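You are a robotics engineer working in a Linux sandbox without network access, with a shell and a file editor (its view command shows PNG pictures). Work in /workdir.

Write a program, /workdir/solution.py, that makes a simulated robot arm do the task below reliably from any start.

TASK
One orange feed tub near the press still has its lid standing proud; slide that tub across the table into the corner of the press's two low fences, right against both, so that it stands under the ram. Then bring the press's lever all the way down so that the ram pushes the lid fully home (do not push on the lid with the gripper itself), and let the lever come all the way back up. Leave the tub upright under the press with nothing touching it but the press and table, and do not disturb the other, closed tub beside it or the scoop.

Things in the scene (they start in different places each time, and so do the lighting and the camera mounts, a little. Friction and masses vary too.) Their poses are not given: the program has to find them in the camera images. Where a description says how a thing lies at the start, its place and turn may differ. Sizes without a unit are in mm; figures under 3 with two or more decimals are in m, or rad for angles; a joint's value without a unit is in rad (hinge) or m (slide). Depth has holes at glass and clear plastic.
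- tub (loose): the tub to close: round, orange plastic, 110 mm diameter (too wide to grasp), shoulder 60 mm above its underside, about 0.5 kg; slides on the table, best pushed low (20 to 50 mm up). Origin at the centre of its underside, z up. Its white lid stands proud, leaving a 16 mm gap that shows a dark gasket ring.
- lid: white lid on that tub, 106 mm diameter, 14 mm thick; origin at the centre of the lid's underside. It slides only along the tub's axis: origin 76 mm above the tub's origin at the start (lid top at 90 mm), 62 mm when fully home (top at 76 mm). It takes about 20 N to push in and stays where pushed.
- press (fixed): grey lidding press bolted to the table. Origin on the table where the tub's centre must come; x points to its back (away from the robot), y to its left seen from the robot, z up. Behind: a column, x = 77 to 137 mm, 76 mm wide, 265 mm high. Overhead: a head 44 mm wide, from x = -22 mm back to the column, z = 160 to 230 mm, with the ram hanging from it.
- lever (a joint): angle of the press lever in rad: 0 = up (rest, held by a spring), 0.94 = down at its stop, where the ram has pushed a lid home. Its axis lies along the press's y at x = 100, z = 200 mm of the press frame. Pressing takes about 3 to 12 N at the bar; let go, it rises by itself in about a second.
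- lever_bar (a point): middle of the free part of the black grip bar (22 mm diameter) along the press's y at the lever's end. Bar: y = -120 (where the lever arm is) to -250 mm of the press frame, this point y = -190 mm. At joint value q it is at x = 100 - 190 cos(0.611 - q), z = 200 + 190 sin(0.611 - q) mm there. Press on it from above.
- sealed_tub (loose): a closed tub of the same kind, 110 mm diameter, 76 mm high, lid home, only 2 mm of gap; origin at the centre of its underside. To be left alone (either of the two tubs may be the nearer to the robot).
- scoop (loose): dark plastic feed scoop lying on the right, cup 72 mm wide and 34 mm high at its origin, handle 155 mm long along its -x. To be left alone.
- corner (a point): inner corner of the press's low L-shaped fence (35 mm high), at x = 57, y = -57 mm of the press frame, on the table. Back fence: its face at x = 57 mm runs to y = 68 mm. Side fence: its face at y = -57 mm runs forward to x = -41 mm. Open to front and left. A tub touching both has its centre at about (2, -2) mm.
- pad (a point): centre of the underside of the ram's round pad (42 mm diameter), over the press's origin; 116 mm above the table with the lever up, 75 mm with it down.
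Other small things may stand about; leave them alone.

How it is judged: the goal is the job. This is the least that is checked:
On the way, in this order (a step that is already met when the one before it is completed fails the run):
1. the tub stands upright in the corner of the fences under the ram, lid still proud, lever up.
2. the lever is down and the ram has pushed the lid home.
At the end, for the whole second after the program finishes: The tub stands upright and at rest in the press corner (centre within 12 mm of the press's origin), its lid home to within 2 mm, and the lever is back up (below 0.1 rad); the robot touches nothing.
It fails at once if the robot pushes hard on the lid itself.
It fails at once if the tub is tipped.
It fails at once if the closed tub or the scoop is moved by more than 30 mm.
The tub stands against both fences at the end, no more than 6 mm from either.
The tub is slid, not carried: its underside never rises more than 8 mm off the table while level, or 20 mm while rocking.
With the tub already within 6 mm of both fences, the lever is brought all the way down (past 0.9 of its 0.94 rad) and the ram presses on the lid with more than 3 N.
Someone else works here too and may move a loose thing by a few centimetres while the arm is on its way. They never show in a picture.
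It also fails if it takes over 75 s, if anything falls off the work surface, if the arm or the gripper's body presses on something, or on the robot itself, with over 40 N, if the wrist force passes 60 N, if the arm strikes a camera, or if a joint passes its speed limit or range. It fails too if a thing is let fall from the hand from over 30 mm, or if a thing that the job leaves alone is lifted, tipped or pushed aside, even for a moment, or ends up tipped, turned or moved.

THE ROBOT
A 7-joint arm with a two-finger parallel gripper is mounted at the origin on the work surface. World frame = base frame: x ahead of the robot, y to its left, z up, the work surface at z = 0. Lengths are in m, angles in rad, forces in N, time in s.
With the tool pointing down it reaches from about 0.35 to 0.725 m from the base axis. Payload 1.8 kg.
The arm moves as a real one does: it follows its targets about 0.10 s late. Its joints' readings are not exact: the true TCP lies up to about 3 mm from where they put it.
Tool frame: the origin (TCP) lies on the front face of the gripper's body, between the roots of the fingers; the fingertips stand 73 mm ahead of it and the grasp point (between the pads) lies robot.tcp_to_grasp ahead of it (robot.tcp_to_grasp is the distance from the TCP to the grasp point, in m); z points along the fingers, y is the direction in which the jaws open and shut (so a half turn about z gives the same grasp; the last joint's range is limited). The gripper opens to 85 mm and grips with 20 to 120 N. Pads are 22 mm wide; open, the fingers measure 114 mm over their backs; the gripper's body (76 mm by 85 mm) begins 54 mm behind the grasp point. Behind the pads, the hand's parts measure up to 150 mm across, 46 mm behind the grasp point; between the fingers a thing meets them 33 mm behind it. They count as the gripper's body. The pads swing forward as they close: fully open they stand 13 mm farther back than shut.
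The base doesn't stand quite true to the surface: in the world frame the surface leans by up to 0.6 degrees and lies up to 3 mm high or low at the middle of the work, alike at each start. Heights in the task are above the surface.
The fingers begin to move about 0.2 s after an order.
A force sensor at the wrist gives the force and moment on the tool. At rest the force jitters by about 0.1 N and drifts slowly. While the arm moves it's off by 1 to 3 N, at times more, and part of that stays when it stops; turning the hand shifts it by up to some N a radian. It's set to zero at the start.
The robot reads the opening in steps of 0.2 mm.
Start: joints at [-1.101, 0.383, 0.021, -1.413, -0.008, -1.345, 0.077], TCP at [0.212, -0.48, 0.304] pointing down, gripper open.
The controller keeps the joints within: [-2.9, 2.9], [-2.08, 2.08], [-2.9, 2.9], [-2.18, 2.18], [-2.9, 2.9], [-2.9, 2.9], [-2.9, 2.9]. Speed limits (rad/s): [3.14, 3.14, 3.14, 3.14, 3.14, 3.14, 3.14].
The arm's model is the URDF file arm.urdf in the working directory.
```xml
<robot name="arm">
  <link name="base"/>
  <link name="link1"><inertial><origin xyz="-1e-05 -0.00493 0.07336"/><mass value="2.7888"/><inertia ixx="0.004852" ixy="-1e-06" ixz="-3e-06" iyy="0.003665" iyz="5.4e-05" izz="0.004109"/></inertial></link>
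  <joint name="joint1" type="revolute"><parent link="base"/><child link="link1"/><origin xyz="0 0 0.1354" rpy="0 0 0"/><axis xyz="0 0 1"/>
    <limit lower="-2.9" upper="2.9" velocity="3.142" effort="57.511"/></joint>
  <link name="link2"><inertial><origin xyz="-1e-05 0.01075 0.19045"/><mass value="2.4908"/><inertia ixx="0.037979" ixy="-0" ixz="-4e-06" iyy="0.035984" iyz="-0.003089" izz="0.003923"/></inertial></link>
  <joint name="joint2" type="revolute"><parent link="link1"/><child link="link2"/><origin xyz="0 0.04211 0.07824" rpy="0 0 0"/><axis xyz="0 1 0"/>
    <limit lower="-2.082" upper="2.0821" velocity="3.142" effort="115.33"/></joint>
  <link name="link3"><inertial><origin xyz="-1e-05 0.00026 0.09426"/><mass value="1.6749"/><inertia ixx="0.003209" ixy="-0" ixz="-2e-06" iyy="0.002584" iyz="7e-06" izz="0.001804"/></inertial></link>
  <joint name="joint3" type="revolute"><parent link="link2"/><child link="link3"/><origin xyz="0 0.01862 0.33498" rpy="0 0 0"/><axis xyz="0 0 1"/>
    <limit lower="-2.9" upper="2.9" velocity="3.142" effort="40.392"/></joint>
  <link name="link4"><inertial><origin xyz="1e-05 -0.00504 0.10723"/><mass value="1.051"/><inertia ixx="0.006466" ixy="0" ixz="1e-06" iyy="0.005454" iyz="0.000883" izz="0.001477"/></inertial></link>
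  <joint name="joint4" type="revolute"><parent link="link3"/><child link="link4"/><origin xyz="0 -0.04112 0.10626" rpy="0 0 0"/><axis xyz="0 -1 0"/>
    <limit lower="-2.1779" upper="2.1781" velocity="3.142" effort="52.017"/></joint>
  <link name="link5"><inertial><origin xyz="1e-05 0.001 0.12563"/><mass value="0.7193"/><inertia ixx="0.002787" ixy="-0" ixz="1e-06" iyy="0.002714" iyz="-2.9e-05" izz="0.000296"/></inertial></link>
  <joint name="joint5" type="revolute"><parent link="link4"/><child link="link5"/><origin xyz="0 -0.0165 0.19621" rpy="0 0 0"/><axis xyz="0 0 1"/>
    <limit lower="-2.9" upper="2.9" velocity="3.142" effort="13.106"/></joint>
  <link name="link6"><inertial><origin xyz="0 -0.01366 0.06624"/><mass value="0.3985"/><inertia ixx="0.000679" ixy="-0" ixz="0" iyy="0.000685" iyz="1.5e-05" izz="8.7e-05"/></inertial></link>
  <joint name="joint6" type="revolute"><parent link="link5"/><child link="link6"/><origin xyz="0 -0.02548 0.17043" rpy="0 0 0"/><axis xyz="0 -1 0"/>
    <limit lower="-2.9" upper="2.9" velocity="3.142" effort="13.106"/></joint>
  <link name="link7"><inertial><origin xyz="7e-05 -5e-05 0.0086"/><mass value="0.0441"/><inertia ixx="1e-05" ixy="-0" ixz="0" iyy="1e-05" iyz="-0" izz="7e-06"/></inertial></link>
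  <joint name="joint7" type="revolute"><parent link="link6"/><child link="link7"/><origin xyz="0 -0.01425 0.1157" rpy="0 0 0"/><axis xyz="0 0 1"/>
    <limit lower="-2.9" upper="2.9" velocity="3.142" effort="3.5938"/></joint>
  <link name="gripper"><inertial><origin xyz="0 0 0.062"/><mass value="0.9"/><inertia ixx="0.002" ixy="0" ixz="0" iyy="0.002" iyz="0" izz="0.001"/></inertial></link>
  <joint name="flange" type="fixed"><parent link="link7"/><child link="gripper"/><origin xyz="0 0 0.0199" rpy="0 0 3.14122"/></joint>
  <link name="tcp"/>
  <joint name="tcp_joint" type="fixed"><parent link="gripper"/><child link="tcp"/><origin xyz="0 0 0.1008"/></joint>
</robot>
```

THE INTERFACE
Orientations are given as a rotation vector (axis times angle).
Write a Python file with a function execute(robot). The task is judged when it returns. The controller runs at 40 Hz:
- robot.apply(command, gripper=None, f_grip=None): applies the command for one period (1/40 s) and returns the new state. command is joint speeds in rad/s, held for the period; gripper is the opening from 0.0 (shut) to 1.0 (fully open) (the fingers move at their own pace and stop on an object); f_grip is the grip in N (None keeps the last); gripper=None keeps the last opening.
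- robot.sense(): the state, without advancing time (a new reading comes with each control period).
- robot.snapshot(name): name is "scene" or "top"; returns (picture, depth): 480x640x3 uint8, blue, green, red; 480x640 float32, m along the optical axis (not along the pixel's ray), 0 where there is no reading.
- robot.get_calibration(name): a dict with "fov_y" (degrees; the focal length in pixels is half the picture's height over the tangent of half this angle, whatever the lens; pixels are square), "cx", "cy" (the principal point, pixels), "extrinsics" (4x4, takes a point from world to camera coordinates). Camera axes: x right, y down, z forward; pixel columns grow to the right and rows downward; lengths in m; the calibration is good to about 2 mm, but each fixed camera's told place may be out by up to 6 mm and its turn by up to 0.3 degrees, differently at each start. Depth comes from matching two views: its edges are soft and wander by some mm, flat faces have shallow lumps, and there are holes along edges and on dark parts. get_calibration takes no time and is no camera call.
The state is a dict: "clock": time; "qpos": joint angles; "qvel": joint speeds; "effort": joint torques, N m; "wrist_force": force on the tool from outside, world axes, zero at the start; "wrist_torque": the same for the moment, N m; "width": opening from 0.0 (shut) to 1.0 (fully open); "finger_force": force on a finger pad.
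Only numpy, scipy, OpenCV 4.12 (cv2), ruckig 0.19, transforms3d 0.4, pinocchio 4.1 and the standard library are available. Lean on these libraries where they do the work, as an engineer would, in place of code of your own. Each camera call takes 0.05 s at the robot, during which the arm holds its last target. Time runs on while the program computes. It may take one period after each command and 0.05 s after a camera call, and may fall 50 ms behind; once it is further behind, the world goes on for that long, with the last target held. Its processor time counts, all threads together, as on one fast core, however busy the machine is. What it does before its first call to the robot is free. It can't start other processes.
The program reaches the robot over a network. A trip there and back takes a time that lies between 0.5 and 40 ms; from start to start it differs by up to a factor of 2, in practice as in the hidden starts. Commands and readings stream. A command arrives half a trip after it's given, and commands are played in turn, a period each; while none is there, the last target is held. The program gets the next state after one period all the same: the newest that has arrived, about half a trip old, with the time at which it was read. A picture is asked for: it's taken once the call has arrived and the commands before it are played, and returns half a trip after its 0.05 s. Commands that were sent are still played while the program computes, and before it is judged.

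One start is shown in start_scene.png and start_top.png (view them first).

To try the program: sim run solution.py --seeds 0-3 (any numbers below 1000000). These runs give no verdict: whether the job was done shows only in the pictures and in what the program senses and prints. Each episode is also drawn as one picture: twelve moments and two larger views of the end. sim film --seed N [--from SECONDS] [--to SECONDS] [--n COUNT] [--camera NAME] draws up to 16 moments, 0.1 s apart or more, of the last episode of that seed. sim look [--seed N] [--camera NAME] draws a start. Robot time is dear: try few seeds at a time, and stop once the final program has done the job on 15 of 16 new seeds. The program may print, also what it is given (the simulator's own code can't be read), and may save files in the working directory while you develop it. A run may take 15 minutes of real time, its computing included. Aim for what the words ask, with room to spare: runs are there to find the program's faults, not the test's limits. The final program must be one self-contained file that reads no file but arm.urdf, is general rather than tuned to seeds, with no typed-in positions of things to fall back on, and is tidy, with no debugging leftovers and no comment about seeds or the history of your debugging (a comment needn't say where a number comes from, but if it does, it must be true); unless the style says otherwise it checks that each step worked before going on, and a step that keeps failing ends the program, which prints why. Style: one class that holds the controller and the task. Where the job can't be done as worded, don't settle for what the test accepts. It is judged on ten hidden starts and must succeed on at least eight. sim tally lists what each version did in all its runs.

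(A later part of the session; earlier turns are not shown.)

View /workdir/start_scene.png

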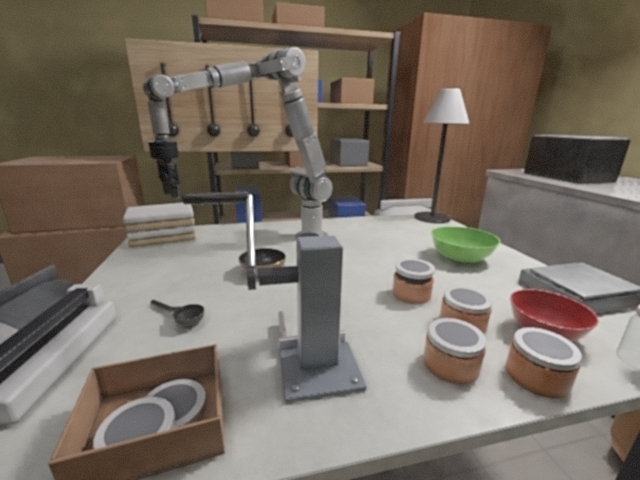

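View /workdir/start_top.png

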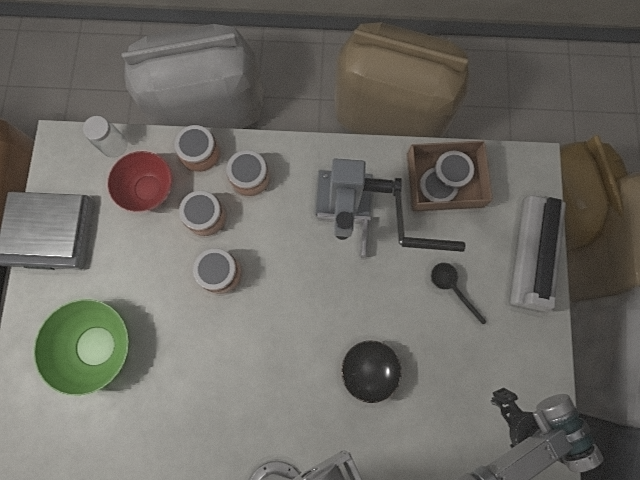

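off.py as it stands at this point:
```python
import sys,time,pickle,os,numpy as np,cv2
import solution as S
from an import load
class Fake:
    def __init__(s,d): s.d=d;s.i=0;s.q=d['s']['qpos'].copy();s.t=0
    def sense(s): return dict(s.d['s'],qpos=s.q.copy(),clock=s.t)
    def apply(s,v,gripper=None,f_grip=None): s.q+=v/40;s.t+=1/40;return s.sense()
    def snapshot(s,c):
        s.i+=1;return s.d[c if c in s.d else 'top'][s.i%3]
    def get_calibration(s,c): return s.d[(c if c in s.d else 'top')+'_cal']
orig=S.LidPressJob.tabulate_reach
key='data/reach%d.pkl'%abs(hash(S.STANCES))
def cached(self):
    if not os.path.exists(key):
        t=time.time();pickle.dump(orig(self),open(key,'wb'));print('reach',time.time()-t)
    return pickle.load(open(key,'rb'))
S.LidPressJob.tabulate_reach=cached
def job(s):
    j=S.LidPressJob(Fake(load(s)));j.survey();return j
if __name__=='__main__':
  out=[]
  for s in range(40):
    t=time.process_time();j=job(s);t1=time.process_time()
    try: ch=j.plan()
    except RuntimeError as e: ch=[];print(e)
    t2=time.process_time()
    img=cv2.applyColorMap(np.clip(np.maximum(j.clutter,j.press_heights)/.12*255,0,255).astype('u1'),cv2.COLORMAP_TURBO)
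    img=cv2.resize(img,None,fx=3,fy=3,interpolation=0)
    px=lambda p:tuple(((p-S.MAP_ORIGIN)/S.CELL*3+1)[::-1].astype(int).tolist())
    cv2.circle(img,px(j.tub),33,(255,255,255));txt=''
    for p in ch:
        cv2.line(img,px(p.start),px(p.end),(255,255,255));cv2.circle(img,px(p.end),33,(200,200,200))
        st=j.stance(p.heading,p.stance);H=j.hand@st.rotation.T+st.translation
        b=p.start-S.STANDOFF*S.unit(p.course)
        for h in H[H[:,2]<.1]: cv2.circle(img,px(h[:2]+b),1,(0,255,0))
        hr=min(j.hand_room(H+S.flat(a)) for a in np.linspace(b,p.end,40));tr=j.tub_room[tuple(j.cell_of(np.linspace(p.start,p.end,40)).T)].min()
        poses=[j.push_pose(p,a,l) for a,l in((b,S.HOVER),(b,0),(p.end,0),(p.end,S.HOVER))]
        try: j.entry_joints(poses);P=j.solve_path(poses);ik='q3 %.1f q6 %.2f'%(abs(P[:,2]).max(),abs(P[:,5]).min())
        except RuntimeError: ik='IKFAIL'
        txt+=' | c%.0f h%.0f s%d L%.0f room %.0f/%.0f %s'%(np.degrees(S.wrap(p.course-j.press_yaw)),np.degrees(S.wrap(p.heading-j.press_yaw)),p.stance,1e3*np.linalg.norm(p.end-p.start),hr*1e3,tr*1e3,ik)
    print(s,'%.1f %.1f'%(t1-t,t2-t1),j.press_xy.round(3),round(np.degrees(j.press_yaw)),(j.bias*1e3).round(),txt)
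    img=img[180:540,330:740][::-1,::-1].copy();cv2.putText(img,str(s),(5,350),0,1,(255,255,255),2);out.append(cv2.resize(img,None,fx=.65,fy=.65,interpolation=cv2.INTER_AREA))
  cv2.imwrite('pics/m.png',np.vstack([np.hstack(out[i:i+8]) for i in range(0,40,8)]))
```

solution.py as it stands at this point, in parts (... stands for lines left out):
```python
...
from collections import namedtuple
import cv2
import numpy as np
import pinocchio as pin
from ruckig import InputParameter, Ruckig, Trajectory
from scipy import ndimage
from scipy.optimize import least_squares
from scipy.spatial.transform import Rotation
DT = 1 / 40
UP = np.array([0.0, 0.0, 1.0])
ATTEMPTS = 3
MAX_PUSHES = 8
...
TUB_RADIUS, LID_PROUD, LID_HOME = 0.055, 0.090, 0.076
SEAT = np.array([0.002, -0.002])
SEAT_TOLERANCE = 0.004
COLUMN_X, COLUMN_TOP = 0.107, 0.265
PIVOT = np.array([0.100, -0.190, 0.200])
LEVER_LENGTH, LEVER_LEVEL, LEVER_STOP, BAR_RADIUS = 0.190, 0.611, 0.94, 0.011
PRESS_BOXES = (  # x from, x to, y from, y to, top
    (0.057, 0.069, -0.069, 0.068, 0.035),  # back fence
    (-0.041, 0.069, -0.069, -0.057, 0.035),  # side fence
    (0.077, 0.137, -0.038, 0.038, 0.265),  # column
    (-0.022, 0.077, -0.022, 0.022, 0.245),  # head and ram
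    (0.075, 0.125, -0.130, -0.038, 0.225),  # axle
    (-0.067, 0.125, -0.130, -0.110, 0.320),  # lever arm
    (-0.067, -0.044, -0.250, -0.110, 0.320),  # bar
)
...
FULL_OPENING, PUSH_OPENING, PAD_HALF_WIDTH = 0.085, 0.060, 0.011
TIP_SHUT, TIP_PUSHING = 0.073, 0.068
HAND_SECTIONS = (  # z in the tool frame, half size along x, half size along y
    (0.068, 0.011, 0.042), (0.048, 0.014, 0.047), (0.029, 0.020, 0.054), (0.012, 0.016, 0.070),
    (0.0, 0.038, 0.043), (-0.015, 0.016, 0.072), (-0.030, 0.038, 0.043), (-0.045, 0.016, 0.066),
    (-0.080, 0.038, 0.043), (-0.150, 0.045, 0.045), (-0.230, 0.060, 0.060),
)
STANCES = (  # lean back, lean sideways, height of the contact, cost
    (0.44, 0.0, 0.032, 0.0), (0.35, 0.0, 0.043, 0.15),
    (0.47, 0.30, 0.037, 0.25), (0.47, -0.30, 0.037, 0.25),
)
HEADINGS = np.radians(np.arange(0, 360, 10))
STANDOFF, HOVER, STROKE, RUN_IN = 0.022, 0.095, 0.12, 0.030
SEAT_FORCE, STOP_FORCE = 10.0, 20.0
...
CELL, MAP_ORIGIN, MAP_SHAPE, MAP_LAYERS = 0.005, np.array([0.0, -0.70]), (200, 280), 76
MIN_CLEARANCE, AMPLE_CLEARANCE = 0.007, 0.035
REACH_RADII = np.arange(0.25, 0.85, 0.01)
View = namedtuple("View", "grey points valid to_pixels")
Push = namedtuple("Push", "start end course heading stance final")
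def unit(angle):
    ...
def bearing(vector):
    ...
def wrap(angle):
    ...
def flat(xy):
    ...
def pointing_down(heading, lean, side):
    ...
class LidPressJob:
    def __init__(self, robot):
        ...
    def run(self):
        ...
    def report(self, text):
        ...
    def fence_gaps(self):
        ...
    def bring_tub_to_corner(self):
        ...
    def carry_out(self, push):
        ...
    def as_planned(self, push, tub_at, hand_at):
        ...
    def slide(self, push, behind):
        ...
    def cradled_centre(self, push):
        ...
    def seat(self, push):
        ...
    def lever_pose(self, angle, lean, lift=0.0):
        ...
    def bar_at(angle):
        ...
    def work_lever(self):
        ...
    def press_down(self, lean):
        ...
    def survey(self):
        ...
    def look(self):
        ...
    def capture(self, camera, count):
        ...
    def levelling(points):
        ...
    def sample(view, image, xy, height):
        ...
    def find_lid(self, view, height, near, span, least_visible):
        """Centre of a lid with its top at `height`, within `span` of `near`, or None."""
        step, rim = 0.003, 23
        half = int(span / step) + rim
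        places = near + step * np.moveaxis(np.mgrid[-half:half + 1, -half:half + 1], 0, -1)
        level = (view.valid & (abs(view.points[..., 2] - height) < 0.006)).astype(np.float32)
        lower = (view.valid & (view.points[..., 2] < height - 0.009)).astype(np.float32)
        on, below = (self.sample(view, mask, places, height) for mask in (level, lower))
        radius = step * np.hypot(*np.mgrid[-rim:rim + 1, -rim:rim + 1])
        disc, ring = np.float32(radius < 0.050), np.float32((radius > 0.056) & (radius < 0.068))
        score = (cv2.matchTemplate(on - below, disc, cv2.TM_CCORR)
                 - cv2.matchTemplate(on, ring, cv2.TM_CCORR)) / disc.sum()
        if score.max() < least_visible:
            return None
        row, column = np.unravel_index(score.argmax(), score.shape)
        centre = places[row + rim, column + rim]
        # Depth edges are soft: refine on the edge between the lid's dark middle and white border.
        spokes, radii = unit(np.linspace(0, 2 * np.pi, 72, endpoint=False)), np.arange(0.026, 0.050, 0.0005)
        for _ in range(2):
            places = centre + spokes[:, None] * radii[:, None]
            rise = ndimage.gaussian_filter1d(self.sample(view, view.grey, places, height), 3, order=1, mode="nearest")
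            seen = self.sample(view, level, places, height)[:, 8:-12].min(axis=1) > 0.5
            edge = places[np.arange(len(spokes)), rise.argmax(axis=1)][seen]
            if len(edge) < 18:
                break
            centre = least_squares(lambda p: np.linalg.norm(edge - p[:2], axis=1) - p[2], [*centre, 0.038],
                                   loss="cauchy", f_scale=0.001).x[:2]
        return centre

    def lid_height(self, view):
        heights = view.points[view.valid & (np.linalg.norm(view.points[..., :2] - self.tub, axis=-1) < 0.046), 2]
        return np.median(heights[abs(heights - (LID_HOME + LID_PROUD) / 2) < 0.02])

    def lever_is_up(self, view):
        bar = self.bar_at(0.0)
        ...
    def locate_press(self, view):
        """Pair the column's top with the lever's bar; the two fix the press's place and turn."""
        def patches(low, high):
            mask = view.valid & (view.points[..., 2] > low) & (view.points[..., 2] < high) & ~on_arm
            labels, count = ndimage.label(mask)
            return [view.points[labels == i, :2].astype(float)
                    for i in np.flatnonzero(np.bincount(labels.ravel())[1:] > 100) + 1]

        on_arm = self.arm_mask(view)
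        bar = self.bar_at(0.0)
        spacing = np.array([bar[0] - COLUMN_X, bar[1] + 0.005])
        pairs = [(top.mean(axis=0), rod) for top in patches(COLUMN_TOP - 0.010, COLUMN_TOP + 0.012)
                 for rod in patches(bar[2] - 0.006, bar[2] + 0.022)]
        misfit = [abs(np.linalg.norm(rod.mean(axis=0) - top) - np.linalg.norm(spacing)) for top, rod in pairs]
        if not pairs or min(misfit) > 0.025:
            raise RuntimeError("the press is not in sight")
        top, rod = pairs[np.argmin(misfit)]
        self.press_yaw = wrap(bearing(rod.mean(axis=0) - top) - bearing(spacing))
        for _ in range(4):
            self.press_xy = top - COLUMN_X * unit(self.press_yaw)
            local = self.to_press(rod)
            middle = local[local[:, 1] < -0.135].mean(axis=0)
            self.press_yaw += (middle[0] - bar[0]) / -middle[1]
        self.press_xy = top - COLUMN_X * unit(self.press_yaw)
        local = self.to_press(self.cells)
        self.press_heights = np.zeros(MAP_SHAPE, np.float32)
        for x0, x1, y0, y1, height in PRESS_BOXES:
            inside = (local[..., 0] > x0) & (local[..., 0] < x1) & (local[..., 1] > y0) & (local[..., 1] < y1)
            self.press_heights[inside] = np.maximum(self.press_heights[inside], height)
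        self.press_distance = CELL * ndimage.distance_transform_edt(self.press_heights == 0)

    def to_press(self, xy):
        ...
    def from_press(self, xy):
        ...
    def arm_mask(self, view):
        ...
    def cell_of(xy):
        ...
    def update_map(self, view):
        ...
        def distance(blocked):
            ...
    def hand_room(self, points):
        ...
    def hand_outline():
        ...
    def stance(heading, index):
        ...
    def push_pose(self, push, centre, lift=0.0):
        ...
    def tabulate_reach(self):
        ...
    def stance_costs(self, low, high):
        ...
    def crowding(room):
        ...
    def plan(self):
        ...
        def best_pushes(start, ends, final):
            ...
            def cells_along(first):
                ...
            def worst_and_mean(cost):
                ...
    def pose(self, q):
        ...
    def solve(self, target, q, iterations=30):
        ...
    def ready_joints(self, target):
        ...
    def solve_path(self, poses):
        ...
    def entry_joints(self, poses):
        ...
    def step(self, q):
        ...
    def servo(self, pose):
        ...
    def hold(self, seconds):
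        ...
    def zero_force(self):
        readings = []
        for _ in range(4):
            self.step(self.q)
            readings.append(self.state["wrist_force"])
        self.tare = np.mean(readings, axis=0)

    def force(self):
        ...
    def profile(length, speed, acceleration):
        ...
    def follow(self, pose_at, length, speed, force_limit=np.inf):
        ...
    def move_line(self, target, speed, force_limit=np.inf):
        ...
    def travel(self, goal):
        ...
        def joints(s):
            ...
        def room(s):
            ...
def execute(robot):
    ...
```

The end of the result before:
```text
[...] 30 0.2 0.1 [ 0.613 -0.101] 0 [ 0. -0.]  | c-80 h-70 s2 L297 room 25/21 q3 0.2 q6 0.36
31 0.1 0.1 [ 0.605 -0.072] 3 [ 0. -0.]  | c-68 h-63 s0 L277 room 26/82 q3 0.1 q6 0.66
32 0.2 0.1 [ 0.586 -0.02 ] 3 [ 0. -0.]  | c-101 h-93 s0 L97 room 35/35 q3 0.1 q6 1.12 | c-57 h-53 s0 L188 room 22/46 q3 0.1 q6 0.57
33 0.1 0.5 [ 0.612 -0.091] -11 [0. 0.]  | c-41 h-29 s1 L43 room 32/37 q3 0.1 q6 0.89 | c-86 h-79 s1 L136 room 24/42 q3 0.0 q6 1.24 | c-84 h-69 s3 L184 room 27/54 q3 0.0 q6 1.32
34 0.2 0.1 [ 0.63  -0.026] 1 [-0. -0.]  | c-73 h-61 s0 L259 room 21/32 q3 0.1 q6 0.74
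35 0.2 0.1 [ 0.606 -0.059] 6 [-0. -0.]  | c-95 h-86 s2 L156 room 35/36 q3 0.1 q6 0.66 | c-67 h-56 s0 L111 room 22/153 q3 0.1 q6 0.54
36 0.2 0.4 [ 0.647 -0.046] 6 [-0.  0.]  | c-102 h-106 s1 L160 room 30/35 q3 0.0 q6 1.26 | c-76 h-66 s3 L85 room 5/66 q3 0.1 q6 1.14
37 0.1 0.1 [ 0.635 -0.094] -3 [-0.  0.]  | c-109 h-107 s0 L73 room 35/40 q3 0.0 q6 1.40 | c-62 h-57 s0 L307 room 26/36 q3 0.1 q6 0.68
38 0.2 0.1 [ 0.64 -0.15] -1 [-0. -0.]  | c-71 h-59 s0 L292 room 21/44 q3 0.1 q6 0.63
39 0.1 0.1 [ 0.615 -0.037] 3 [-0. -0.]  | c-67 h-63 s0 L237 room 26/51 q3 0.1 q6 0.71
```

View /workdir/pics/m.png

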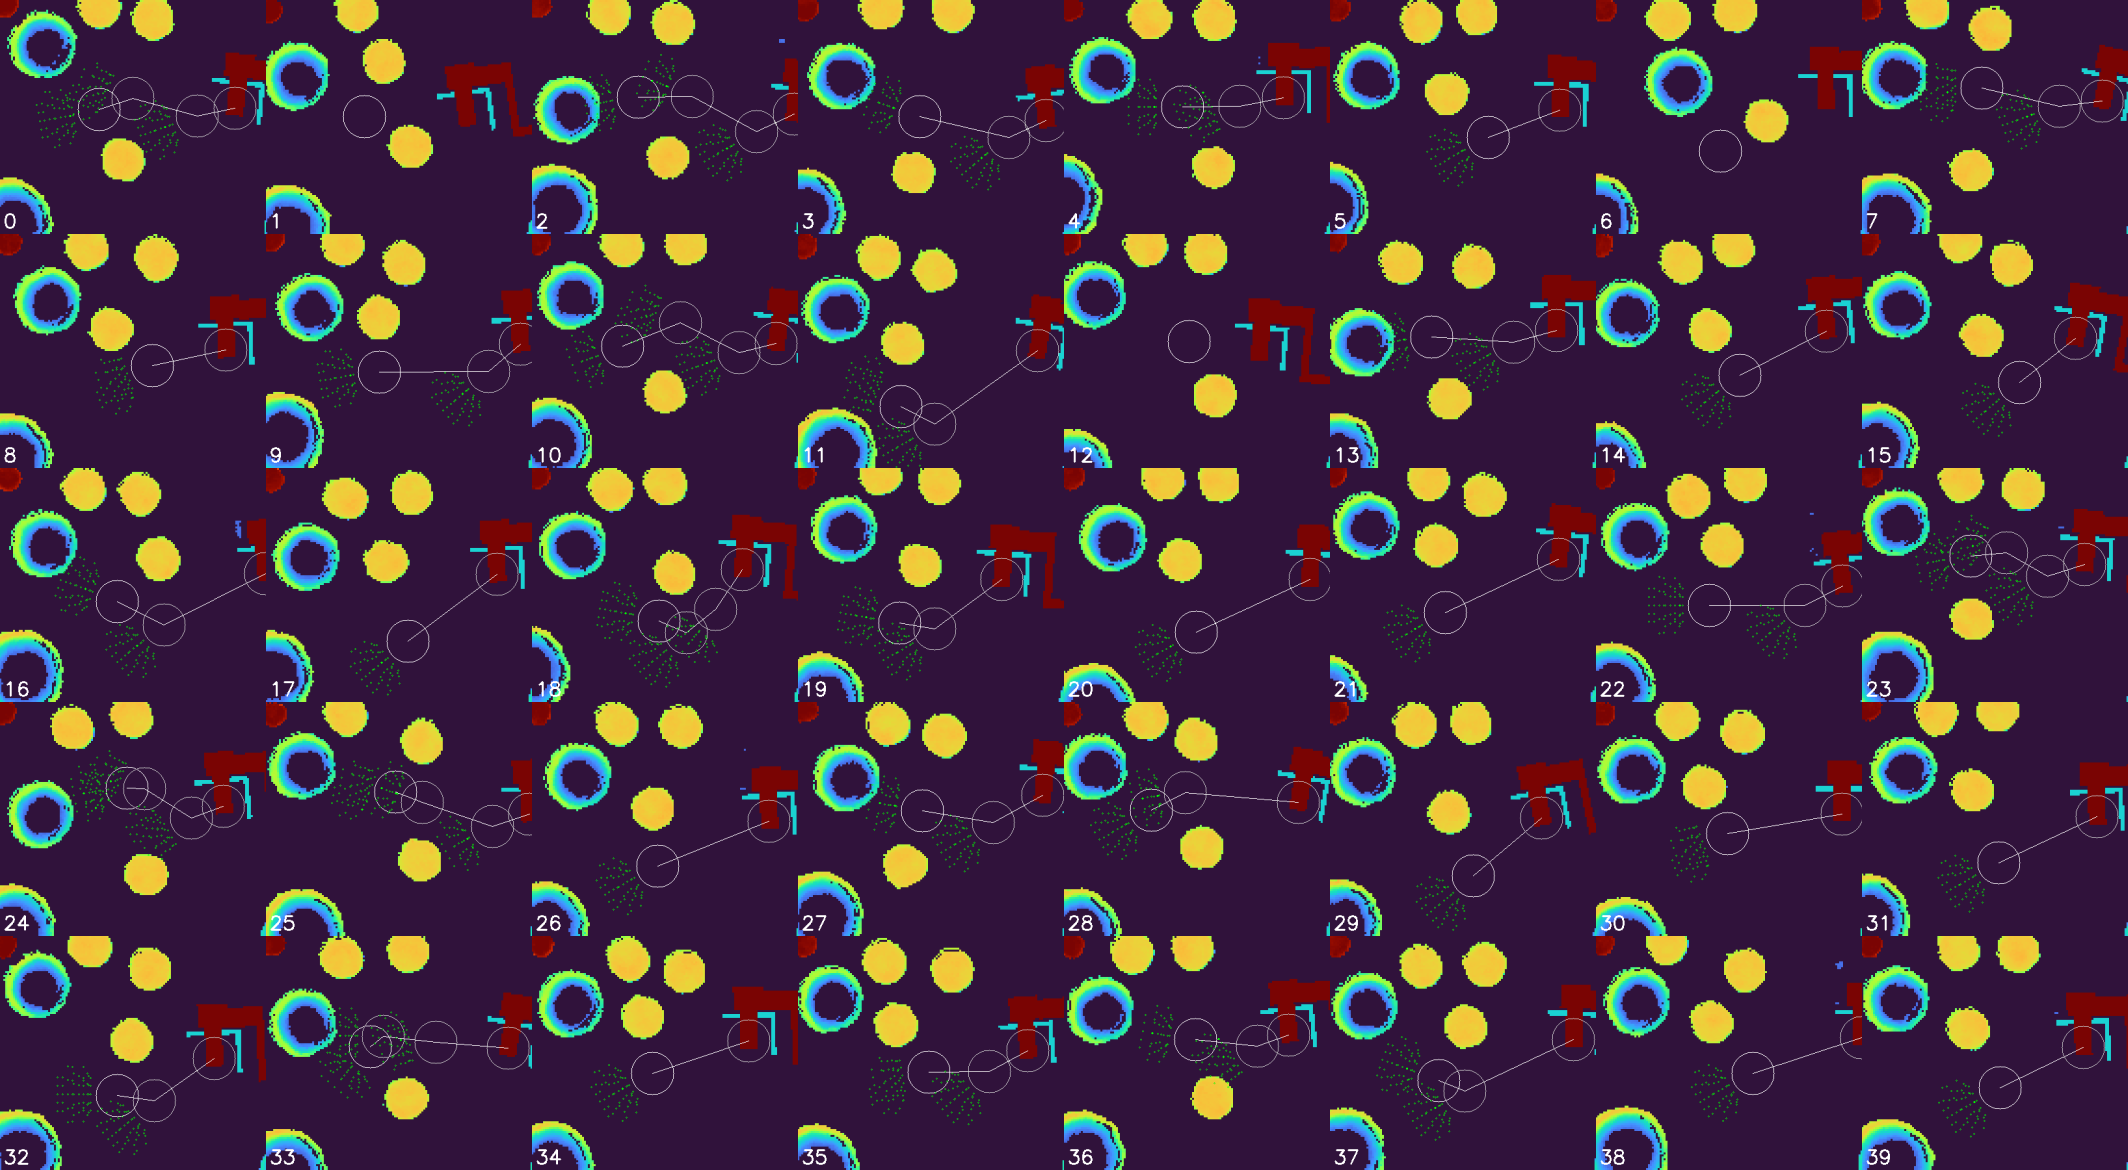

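```bash
cd /workdir; mkdir -p logs; cat > tail.txt <<'E'

import pickle as _p
class Dbg(LidPressJob):
    log=None
    def step(self,q):
        super().step(q)
        if self.log is None: self.log=[]
        s=self.state
        self.log.append((s['clock'],self.q.copy(),s['qpos'],s['wrist_force'],self.tare.copy(),s['width'],s['wrist_torque']))
    def look(self):
        v=super().look()
        self.report(f'   look tub(press) {np.round(1e3*self.to_press(self.tub),1)} bias {np.round(1e3*self.bias,1)} F {np.round(self.force(),1)}')
        self.views.append((self.state['clock'],v.grey.astype('u1'),self.clutter.astype('f2'),self.tub.copy()))
        return v
    def plan(self):
        ch=super().plan()
        self.report('plan '+' | '.join('c%.0f h%.0f s%d L%.0f'%(np.degrees(wrap(p.course-self.press_yaw)),np.degrees(wrap(p.heading-self.press_yaw)),p.stance,1e3*np.linalg.norm(p.end-p.start)) for p in ch))
        return ch
def execute(robot):
    job=Dbg(robot);job.views=[]
    try: job.run()
    except RuntimeError as e: print('stopped:',e)
    finally:
        k='%.3f_%.3f'%tuple(job.press_xy);print('KEY',k)
        _p.dump((job.log,job.views,job.press_xy,job.press_yaw),open(f'logs/{k}.pkl','wb'))
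E
cat solution.py tail.txt > dbg.py; sim run dbg.py --seeds 5
```

```text
seed 5: ran (18.3 s, 0.82 s of it while the program computed)
  peaks (forces smoothed over 0.04 s; joint_speed as a share of its limit): {'wrist_N': 11.99, 'joint_speed': 0.38}
  printed:
      0.0 s  plan c-67 h-58 s0 L196
      3.0 s     look tub(press) [-78.6 182.8] bias [-0.5 -0.4] F [ 0.5 -0.6  0.1]
      4.8 s     look tub(press) [-78.6 182.7] bias [-0.5 -0.4] F [ 0.   0.3 -0.2]
      7.0 s     look tub(press) [-45.1 104.5] bias [-0.5 -0.4] F [-0.7  1.8 -1.6]
      8.8 s     look tub(press) [-11.6  26.8] bias [ 1.7 -1.4] F [-0.7  1.7 -1.6]
     14.9 s  seated with 9.0 N
     16.8 s     look tub(press) [3.6 1.2] bias [ 2.2 -1.7] F [ 1.1 -1.7  2. ]
     16.8 s  gaps to the fences [-1.6  3.2] mm
    stopped: there is no clear way for the arm to its next place
    KEY 0.618_-0.059
seed 5 drawn, picture: /workdir/pics/film_41_5.png
1 run
```

View /workdir/pics/film_41_5.png

```bash
cd /workdir; cat > lg.py <<'E'
import pickle,sys,numpy as np,pinocchio as pin
m=pin.buildModelFromUrdf('arm.urdf');d=m.createData();f=m.getFrameId('tcp')
def fk(q): pin.framesForwardKinematics(m,d,q);return d.oMf[f].act(np.array([0,0,.07]))
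log,views,xy,yaw=pickle.load(open(f'logs/{sys.argv[1]}.pkl','rb'))
R=pin.rpy.rpyToMatrix(0,0,yaw);o=np.r_[xy,0]
np.set_printoptions(precision=1,suppress=True,linewidth=200)
for t,qc,q,F,tare,w,T in log[::int(sys.argv[4])]:
    if float(sys.argv[2])<=t<=float(sys.argv[3]): print('%.2f'%t,(fk(qc)-o)@R*1e3,(fk(q)-fk(qc))@R*1e3,(F-tare)@R,'%.1f'%(w*85))
E
python3 lg.py 0.618_-0.059 2.5 18 6
```

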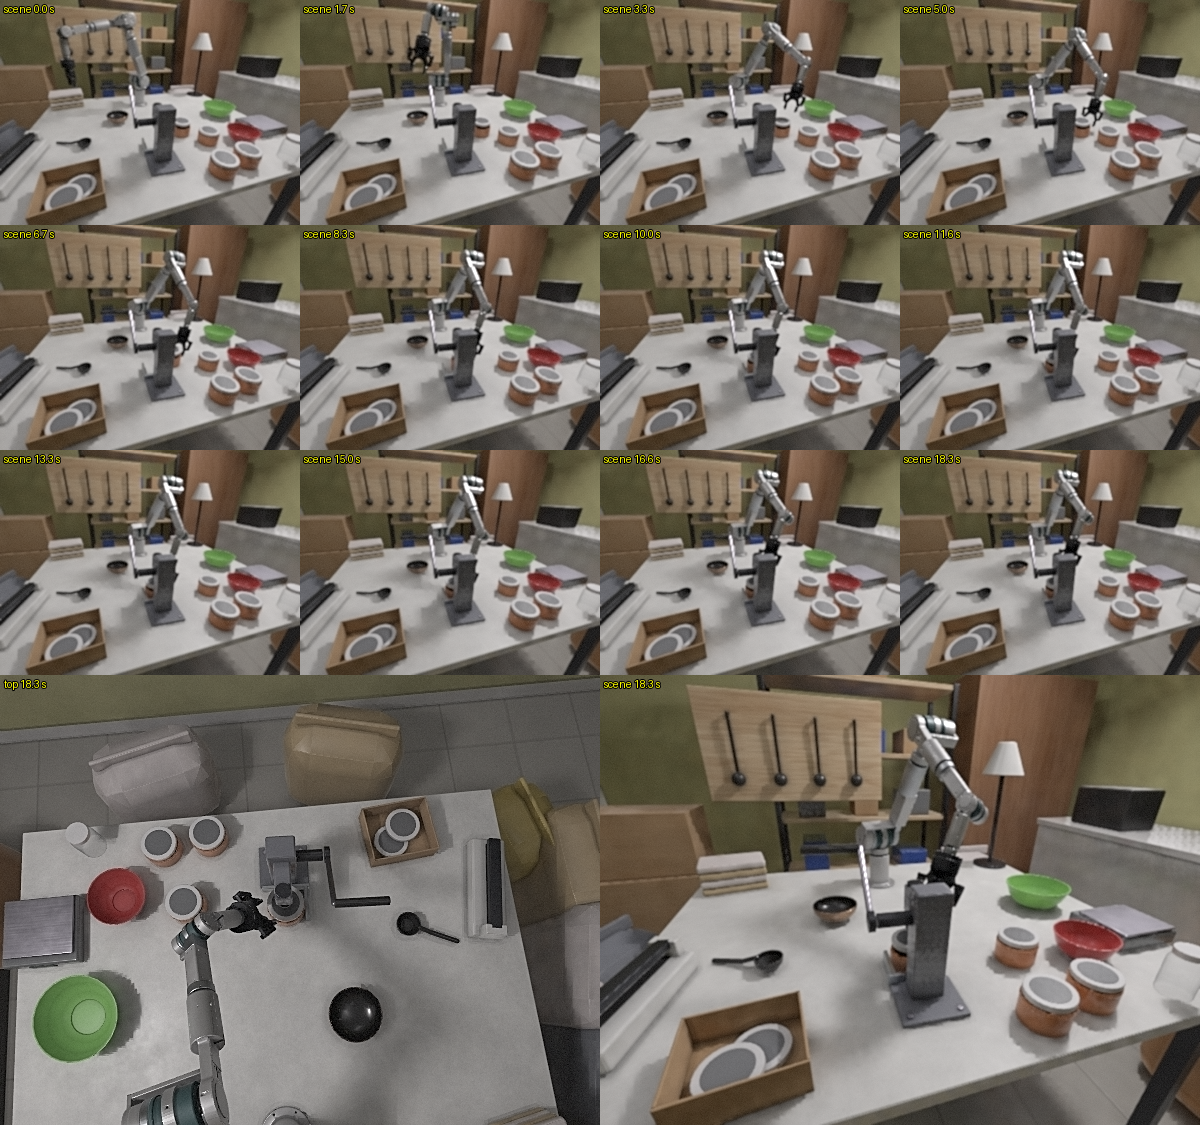

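```text
2.61 [-112.6  240.9  128. ] [ 5.6 -8.3 15.9] [0.2 0.8 0.2] 59.9
2.76 [-116.8  249.2  120.6] [0.9 2.2 6.5] [-0.2  0.6 -0.8] 59.9
2.91 [-116.9  249.4  120.5] [ 2.9 -0.2  4.8] [ 0.3 -0.7  0.1] 59.9
3.32 [-116.9  249.4  120.5] [ 4.8 -4.5  3.8] [ 0.2 -0.8  0.4] 59.9
3.47 [-116.9  249.4  120.3] [ 4.4 -3.8  3.8] [-0.2  0.2 -0.4] 59.9
3.62 [-116.9  249.4  115. ] [ 4.4 -3.4  7.5] [-0.5  0.3  0.1] 59.9
3.77 [-116.9  249.4  100.9] [ 4.3 -2.8 12.3] [ 0.4 -0.4  0.4] 59.9
3.92 [-116.9  249.4   83. ] [ 4.  -2.5 13.6] [ 0.1  0.  -0.8] 59.9
4.07 [-116.9  249.4   65. ] [ 4.2 -2.5 13.6] [0.5 0.4 0.5] 59.9
4.22 [-116.9  249.4   47. ] [ 4.4 -2.4 13.6] [0.7 0.2 0.5] 59.9
4.37 [-116.9  249.4   32.2] [ 4.3 -2.3 11.1] [1.1 0.2 0.1] 59.9
4.52 [-116.9  249.4   25.9] [ 4.2 -2.3  6. ] [-0.2  0.3 -0.2] 59.9
4.67 [-116.9  249.4   25.5] [ 4.5 -2.3  3.5] [ 0.2  0.5 -0.1] 59.9
4.82 [-116.9  249.4   25.5] [ 4.6 -2.2  3.4] [ 0.   0.3 -0.2] 59.9
5.17 [-116.9  249.3   25.5] [ 4.6 -2.2  3.5] [-0.   0.1  0.1] 59.9
5.33 [-115.3  245.7   25.5] [2.8 1.4 3.1] [0.3 0.3 0.1] 59.9
5.47 [-111.1  235.6   25.5] [-1.1  8.6  1.1] [-0.5  1.6 -1.1] 59.9
5.62 [-106.4  224.5   25.5] [0.4 4.2 1. ] [-0.2  0.2 -0.7] 59.9
5.78 [-101.7  213.5   25.5] [-1.6  9.4  0.8] [-2.4  5.3  0.1] 59.9
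5.92 [-97.  202.4  25.5] [0.3 4.9 1.9] [-0.9  1.4 -1.4] 59.9
6.08 [-92.3 191.4  25.5] [0.5 4.5 2.2] [-0.7  1.5 -1.2] 59.9
6.22 [-87.6 180.3  25.5] [1.  3.8 2.8] [-1.1  1.9 -1.8] 59.9
6.38 [-83.  169.3  25.5] [1.1 3.7 3. ] [-0.9  2.3 -1.8] 59.9
6.53 [-78.4 158.5  25.5] [1.2 3.3 3.1] [-0.4  1.6 -2.3] 59.9
6.67 [-76.  152.9  25.5] [ 2.9 -1.1  3.4] [-0.2  1.3 -1.3] 59.9
6.83 [-75.9 152.6  25.5] [ 3.7 -3.2  3.2] [-0.7  1.7 -1.9] 59.9
6.97 [-75.9 152.6  25.5] [ 3.8 -3.1  3.2] [-0.7  1.7 -1.6] 59.9
7.31 [-75.1 150.9  25.5] [ 3.1 -1.5  3.2] [-0.9  1.7 -1.7] 59.9
7.46 [-71.4 142.5  25.5] [1.2 3.4 3.1] [-0.7  1.9 -1.5] 59.9
7.61 [-66.5 131.6  25.5] [0.8 3.9 3.1] [-0.7  1.3 -1.7] 59.9
7.76 [-61.6 120.6  25.5] [0.5 3.8 3.1] [-0.6  2.5 -1.9] 59.9
7.91 [-56.7 109.7  25.5] [0.1 3.  3.4] [ 0.2  1.5 -1.7] 59.9
8.06 [-51.8  98.7  25.5] [-1.   2.5  3.4] [-0.2  2.4 -1.6] 59.9
8.21 [-46.9  87.7  25.5] [-0.3  2.6  4.3] [-0.9  1.8 -1.5] 59.9
8.36 [-42.6  78.1  25.5] [0.5 1.6 3.8] [-0.4  2.1 -1.6] 59.9
8.51 [-41.3  75.1  25.5] [ 2.6 -3.2  3.6] [-0.7  1.5 -1.7] 59.9
8.66 [-41.3  75.1  25.5] [ 3.  -3.8  3.3] [-1.1  1.9 -1.9] 59.9
8.99 [-41.3  75.1  25.5] [ 3.1 -3.7  3.2] [-1.   1.6 -1.5] 59.9
9.14 [-41.   74.6  25.5] [ 2.9 -3.2  3.2] [ 0.  -0.1 -0. ] 59.9
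9.29 [-39.7  72.   25.5] [ 2.3 -1.6  3.2] [-0.2  0.1 -0.1] 59.9
9.44 [-38.4  69.3  25.5] [ 2.4 -2.   3.3] [-0.2  0.4  0.1] 59.9
9.59 [-37.   66.7  25.5] [ 2.5 -2.2  3.4] [-0.1 -0.1  0.4] 59.9
9.74 [-35.6  64.   25.5] [ 2.4 -2.3  3.4] [ 0.5 -0.   0. ] 59.9
9.89 [-34.3  61.3  25.5] [ 2.4 -2.5  3.4] [-0.2  0.4  0.3] 59.9
10.04 [-32.9  58.6  25.5] [ 2.2 -2.1  3.2] [-0.2  0.2  0.3] 59.9
10.19 [-31.5  56.   25.5] [ 2.2 -2.   3.2] [ 0.2  0.3 -0.1] 59.9
10.34 [-30.2  53.3  25.5] [ 2.2 -2.   3.2] [-0.   0.3  0.3] 59.9
10.49 [-28.8  50.6  25.5] [ 2.2 -2.   3.2] [-0.2  0.5 -0.1] 59.9
10.64 [-27.5  48.   25.5] [ 2.2 -2.   3.2] [ 0.   0.5 -0.3] 59.9
10.79 [-26.1  45.3  25.5] [ 1.8 -0.5  2.7] [-0.2  1.7  0.1] 59.9
10.94 [-25.   43.2  25.5] [1.4 1.4 2.1] [-2.5  4.   2.1] 59.9
11.09 [-25.   42.9  25.5] [1.7 1.7 2.1] [-2.9  4.6  2.7] 59.9
11.24 [-25.   42.5  25.5] [1.7 2.1 2. ] [-3.   5.   2.9] 59.9
11.39 [-25.   42.1  25.5] [1.8 2.5 2. ] [-3.4  5.2  3.6] 59.9
11.54 [-25.   41.7  25.5] [1.8 2.8 1.9] [-3.9  5.3  3.9] 59.9
11.69 [-25.   41.3  25.5] [1.9 3.2 1.9] [-4.3  5.6  4.8] 59.9
11.84 [-25.1  41.   25.5] [2.  3.5 1.8] [-4.2  6.   4.8] 59.9
11.99 [-25.2  40.7  25.5] [2.2 3.8 1.8] [-4.8  6.1  5.1] 59.9
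12.14 [-25.4  40.4  25.5] [2.4 4.1 1.8] [-5.2  6.4  5.6] 59.9
12.29 [-25.5  40.1  25.5] [2.5 4.3 1.7] [-5.5  6.5  5.8] 59.9
12.44 [-25.2  40.3  25.5] [2.2 4.2 1.7] [-5.3  6.6  5.9] 59.9
12.59 [-24.9  40.5  25.5] [1.9 3.9 1.7] [-5.3  6.5  5.8] 59.9
12.74 [-24.6  40.7  25.5] [1.6 3.8 1.7] [-5.4  6.8  5.9] 59.9
12.89 [-24.3  40.9  25.5] [1.3 3.6 1.7] [-5.3  6.4  5.9] 59.9
13.04 [-23.9  41.   25.5] [1.5 3.7 1.9] [-4.5  6.   4.2] 59.9
13.19 [-23.5  41.2  25.5] [1.2 3.5 1.9] [-5.2  6.   4.8] 59.9
13.34 [-23.2  41.3  25.5] [0.9 3.4 1.8] [-5.3  6.1  5.1] 59.9
13.49 [-22.9  41.4  25.5] [0.6 3.2 1.9] [-5.4  5.9  4.8] 59.9
13.64 [-22.6  41.5  25.5] [0.3 3.1 1.8] [-5.6  6.1  4.9] 59.9
13.79 [-22.5  41.4  25.5] [0.3 3.2 1.8] [-5.4  5.9  4.6] 59.9
13.94 [-22.4  41.4  25.5] [0.3 3.4 1.8] [-5.6  6.4  5.1] 59.9
14.09 [-22.2  41.3  25.5] [0.2 3.4 1.8] [-5.7  6.2  5.2] 59.9
14.24 [-22.1  41.2  25.5] [0.1 3.5 1.8] [-5.7  6.6  5.4] 59.9
14.39 [-22.   41.2  25.5] [-0.   3.5  1.8] [-5.8  6.5  5.2] 59.9
14.54 [-21.9  41.2  25.5] [-0.1  3.5  1.8] [-5.7  6.6  5.7] 59.9
14.69 [-21.8  41.1  25.5] [-0.2  3.5  1.8] [-5.8  6.7  5.5] 59.9
14.84 [-21.7  41.1  25.5] [-0.3  3.6  1.8] [-6.2  6.8  5.8] 59.9
14.99 [-21.9  41.6  25.5] [-0.1  3.1  1.7] [-6.3  6.9  5.9] 59.9
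15.14 [-24.2  47.2  25.5] [ 2.5 -2.3  1.9] [-4.3  4.8  3. ] 59.9
15.29 [-27.   53.8  25.5] [ 6.2 -7.2  3.7] [-1.  -1.4 -0.1] 59.9
15.44 [-27.5  54.9  25.5] [ 6.1 -6.7  4.1] [ 0.5 -2.   1.4] 59.9
15.59 [-27.5  54.9  27.3] [ 5.  -5.5  1.3] [ 0.9 -1.9  1.1] 59.9
15.74 [-27.5  54.9  37. ] [ 2.7 -6.5 -4.1] [ 0.9 -1.5  0.6] 59.9
15.89 [-27.5  54.9  55.6] [ 0.8 -8.5 -9.4] [ 0.8 -2.5  0.7] 59.9
16.04 [-27.5  54.9  78. ] [ 2.  -5.8 -9.9] [ 0.8 -1.3  1.5] 59.9
16.19 [-27.5  54.9  99.7] [ 2.1 -4.8 -8.9] [ 0.9 -1.9  0.7] 59.9
16.34 [-27.5  54.9 114.4] [ 2.3 -4.1 -4.1] [ 0.8 -1.8  2.3] 59.9
16.49 [-27.5  54.9 120.2] [ 2.4 -3.5  0.9] [ 1.1 -1.4  2.1] 59.9
16.64 [-27.5  54.9 120.5] [ 2.2 -3.2  3.1] [ 1.  -1.4  1.9] 59.9
16.79 [-27.5  54.9 120.5] [ 2.2 -3.6  3.2] [ 1.1 -1.7  2. ] 59.9
```

```bash
cd /workdir; cat > a4.py <<'E'
from off import *
acc={h:[] for h in(.035,.24,.265,.309)};R=[];HH=[]
for s in range(40):
    j=job(s);v=j.capture('top',3);P=v.points[v.valid].astype(float);L=j.to_press(P[:,:2]);z=P[:,2]
    def c(x0,x1,y0,y1,z0,z1):
        m=(L[:,0]>x0)&(L[:,0]<x1)&(L[:,1]>y0)&(L[:,1]<y1)&(z>z0)&(z<z1);return L[m].mean(0)*1e3 if m.any() else np.zeros(2),np.percentile(z[m],90)*1e3 if m.any() else 0
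    r=[c(-.03,.04,-.08,-.045,.022,.05)[0][1],c(.04,.08,.045,.065,.022,.05)[0][0],c(-.01,.06,-.04,.04,.222,.25)[0][1],*c(-.08,-.03,-.28,-.1,.303,.33)[0],c(.085,.115,-.1,-.05,.2,.24)[0][0]]
    R.append(r)
    g=np.moveaxis(np.mgrid[.16:-.1:-.0005,.1:-.28:-.0005],0,-1)
    for h in acc: acc[h].append(j.sample(v,v.grey,j.from_press(g),h))
R=np.array(R);print('side y, back x, head y, bar x y, axle x');print(R.mean(0).round(1),R.std(0).round(1));print(R[5].round(1))
o=[]
for h in acc:
    im=cv2.cvtColor(np.clip(np.mean(acc[h],0)*1.6,0,255).astype('u1'),cv2.COLOR_GRAY2BGR)
    px=lambda x,y:(int(round((.1-y)/.0005)),int(round((.16-x)/.0005)))
    for x0,x1,y0,y1,t in S.PRESS_BOXES:
        if abs(t-h)<.015: cv2.rectangle(im,px(x0,y0),px(x1,y1),(0,0,255))
    cv2.drawMarker(im,px(0,0),(0,255,0));o.append(im)
cv2.imwrite('pics/m.png',np.vstack([np.hstack(o[:2]),np.hstack(o[2:])]))
E
python3 a4.py
```

View /workdir/pics/m.png

```text
side y, back x, head y, bar x y, axle x
[ -61.5   67.1    1.1  -55.1 -178.3   99.5] [1.5 1.9 1.2 0.2 1.9 0.9]
[ -59.3   67.4    2.6  -55.1 -179.2   99.2]
```

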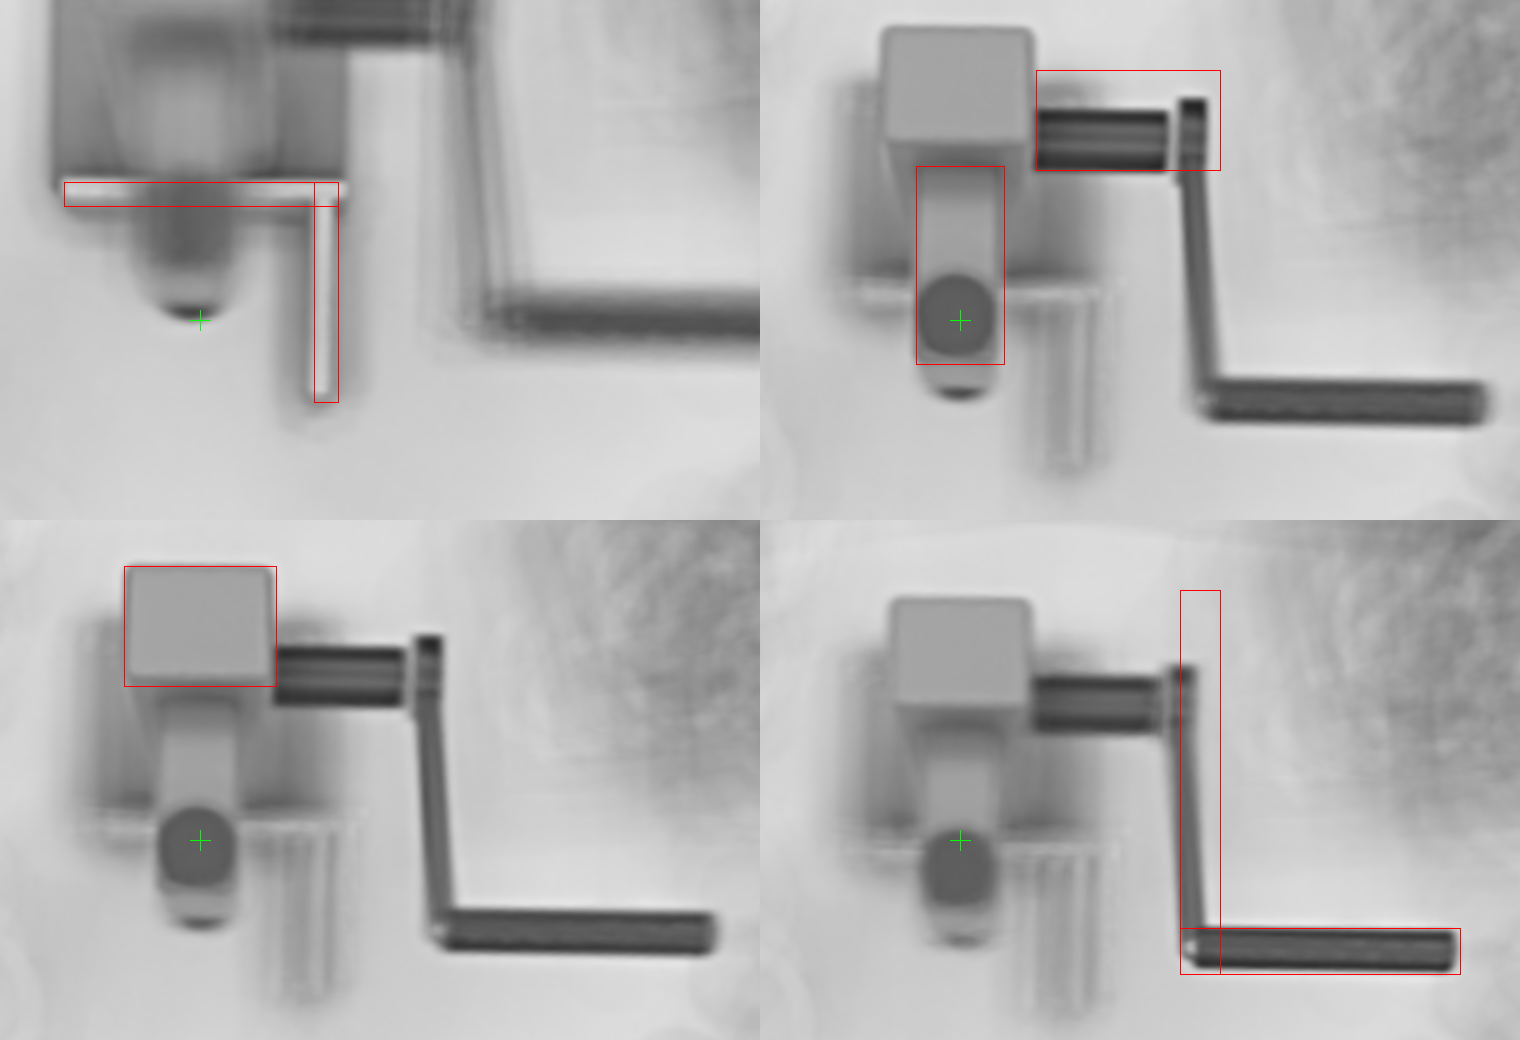

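```bash
cd /workdir; python3 - <<'E'
s=open('solution.py').read()
a=s.index("        centre = places[row + rim, column + rim]");b=s.index("    def lid_height")
s=s[:a]+'''        return self.centre_on_dark_disc(view, places[row + rim, column + rim], height, 0.026, 0.050)

    def centre_on_dark_disc(self, view, centre, height, least, most):
        """Depth edges are soft: refine a centre on the picture's edge of a dark disc around it."""
        level = np.float32(view.valid & (abs(view.points[..., 2] - height) < 0.006))
        spokes, radii = unit(np.linspace(0, 2 * np.pi, 72, endpoint=False)), np.arange(least, most, 0.0005)
        for _ in range(3):
            places = centre + spokes[:, None] * radii[:, None]
            rise = ndimage.gaussian_filter1d(self.sample(view, view.grey, places, height), 3, order=1, mode="nearest")
            seen = self.sample(view, level, places, height)[:, :len(radii) // 2].mean(axis=1) > 0.8
            edge = places[np.arange(len(spokes)), rise.argmax(axis=1)][seen]
            if len(edge) < 18:
                break
            centre = least_squares(lambda p: np.linalg.norm(edge - p[:2], axis=1) - p[2], [*centre, radii.mean()],
                                   loss="cauchy", f_scale=0.001).x[:2]
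        return centre

'''+s[b:]
a=s.index("        for _ in range(4):\n            self.press_xy = top");b=s.index("        local = self.to_press(self.cells)")
s=s[:a]+'''        self.press_xy = top - COLUMN_X * unit(self.press_yaw)
        ram = np.median(view.points[view.valid & (np.linalg.norm(view.points[..., :2] - self.press_xy, axis=-1) < 0.012)
                                    & (view.points[..., 2] > PIVOT[2]), 2])
        self.press_xy = self.centre_on_dark_disc(view, self.press_xy, ram, 0.008, 0.028)
        for _ in range(3):
            local = self.to_press(rod)
            middle = local[local[:, 1] < -0.135].mean(axis=0)
            self.press_yaw += (middle[0] - bar[0]) / -middle[1]
'''+s[b:]
s=s.replace('''"""Pair the column's top with the lever's bar; the two fix the press's place and turn."""''','''"""Pair the column's top with the lever's bar, then centre on the ram's cap and turn to the bar."""''')
open('solution.py','w').write(s)
E
python3 a4.py
```

View /workdir/pics/m.png

```text
side y, back x, head y, bar x y, axle x
[ -64.3   64.3   -1.5  -55.3 -181.9   98.3] [1.6 2.2 1.7 0.2 2.2 1. ]
[ -62.    63.7    0.2  -55.3 -182.8   98.1]
```

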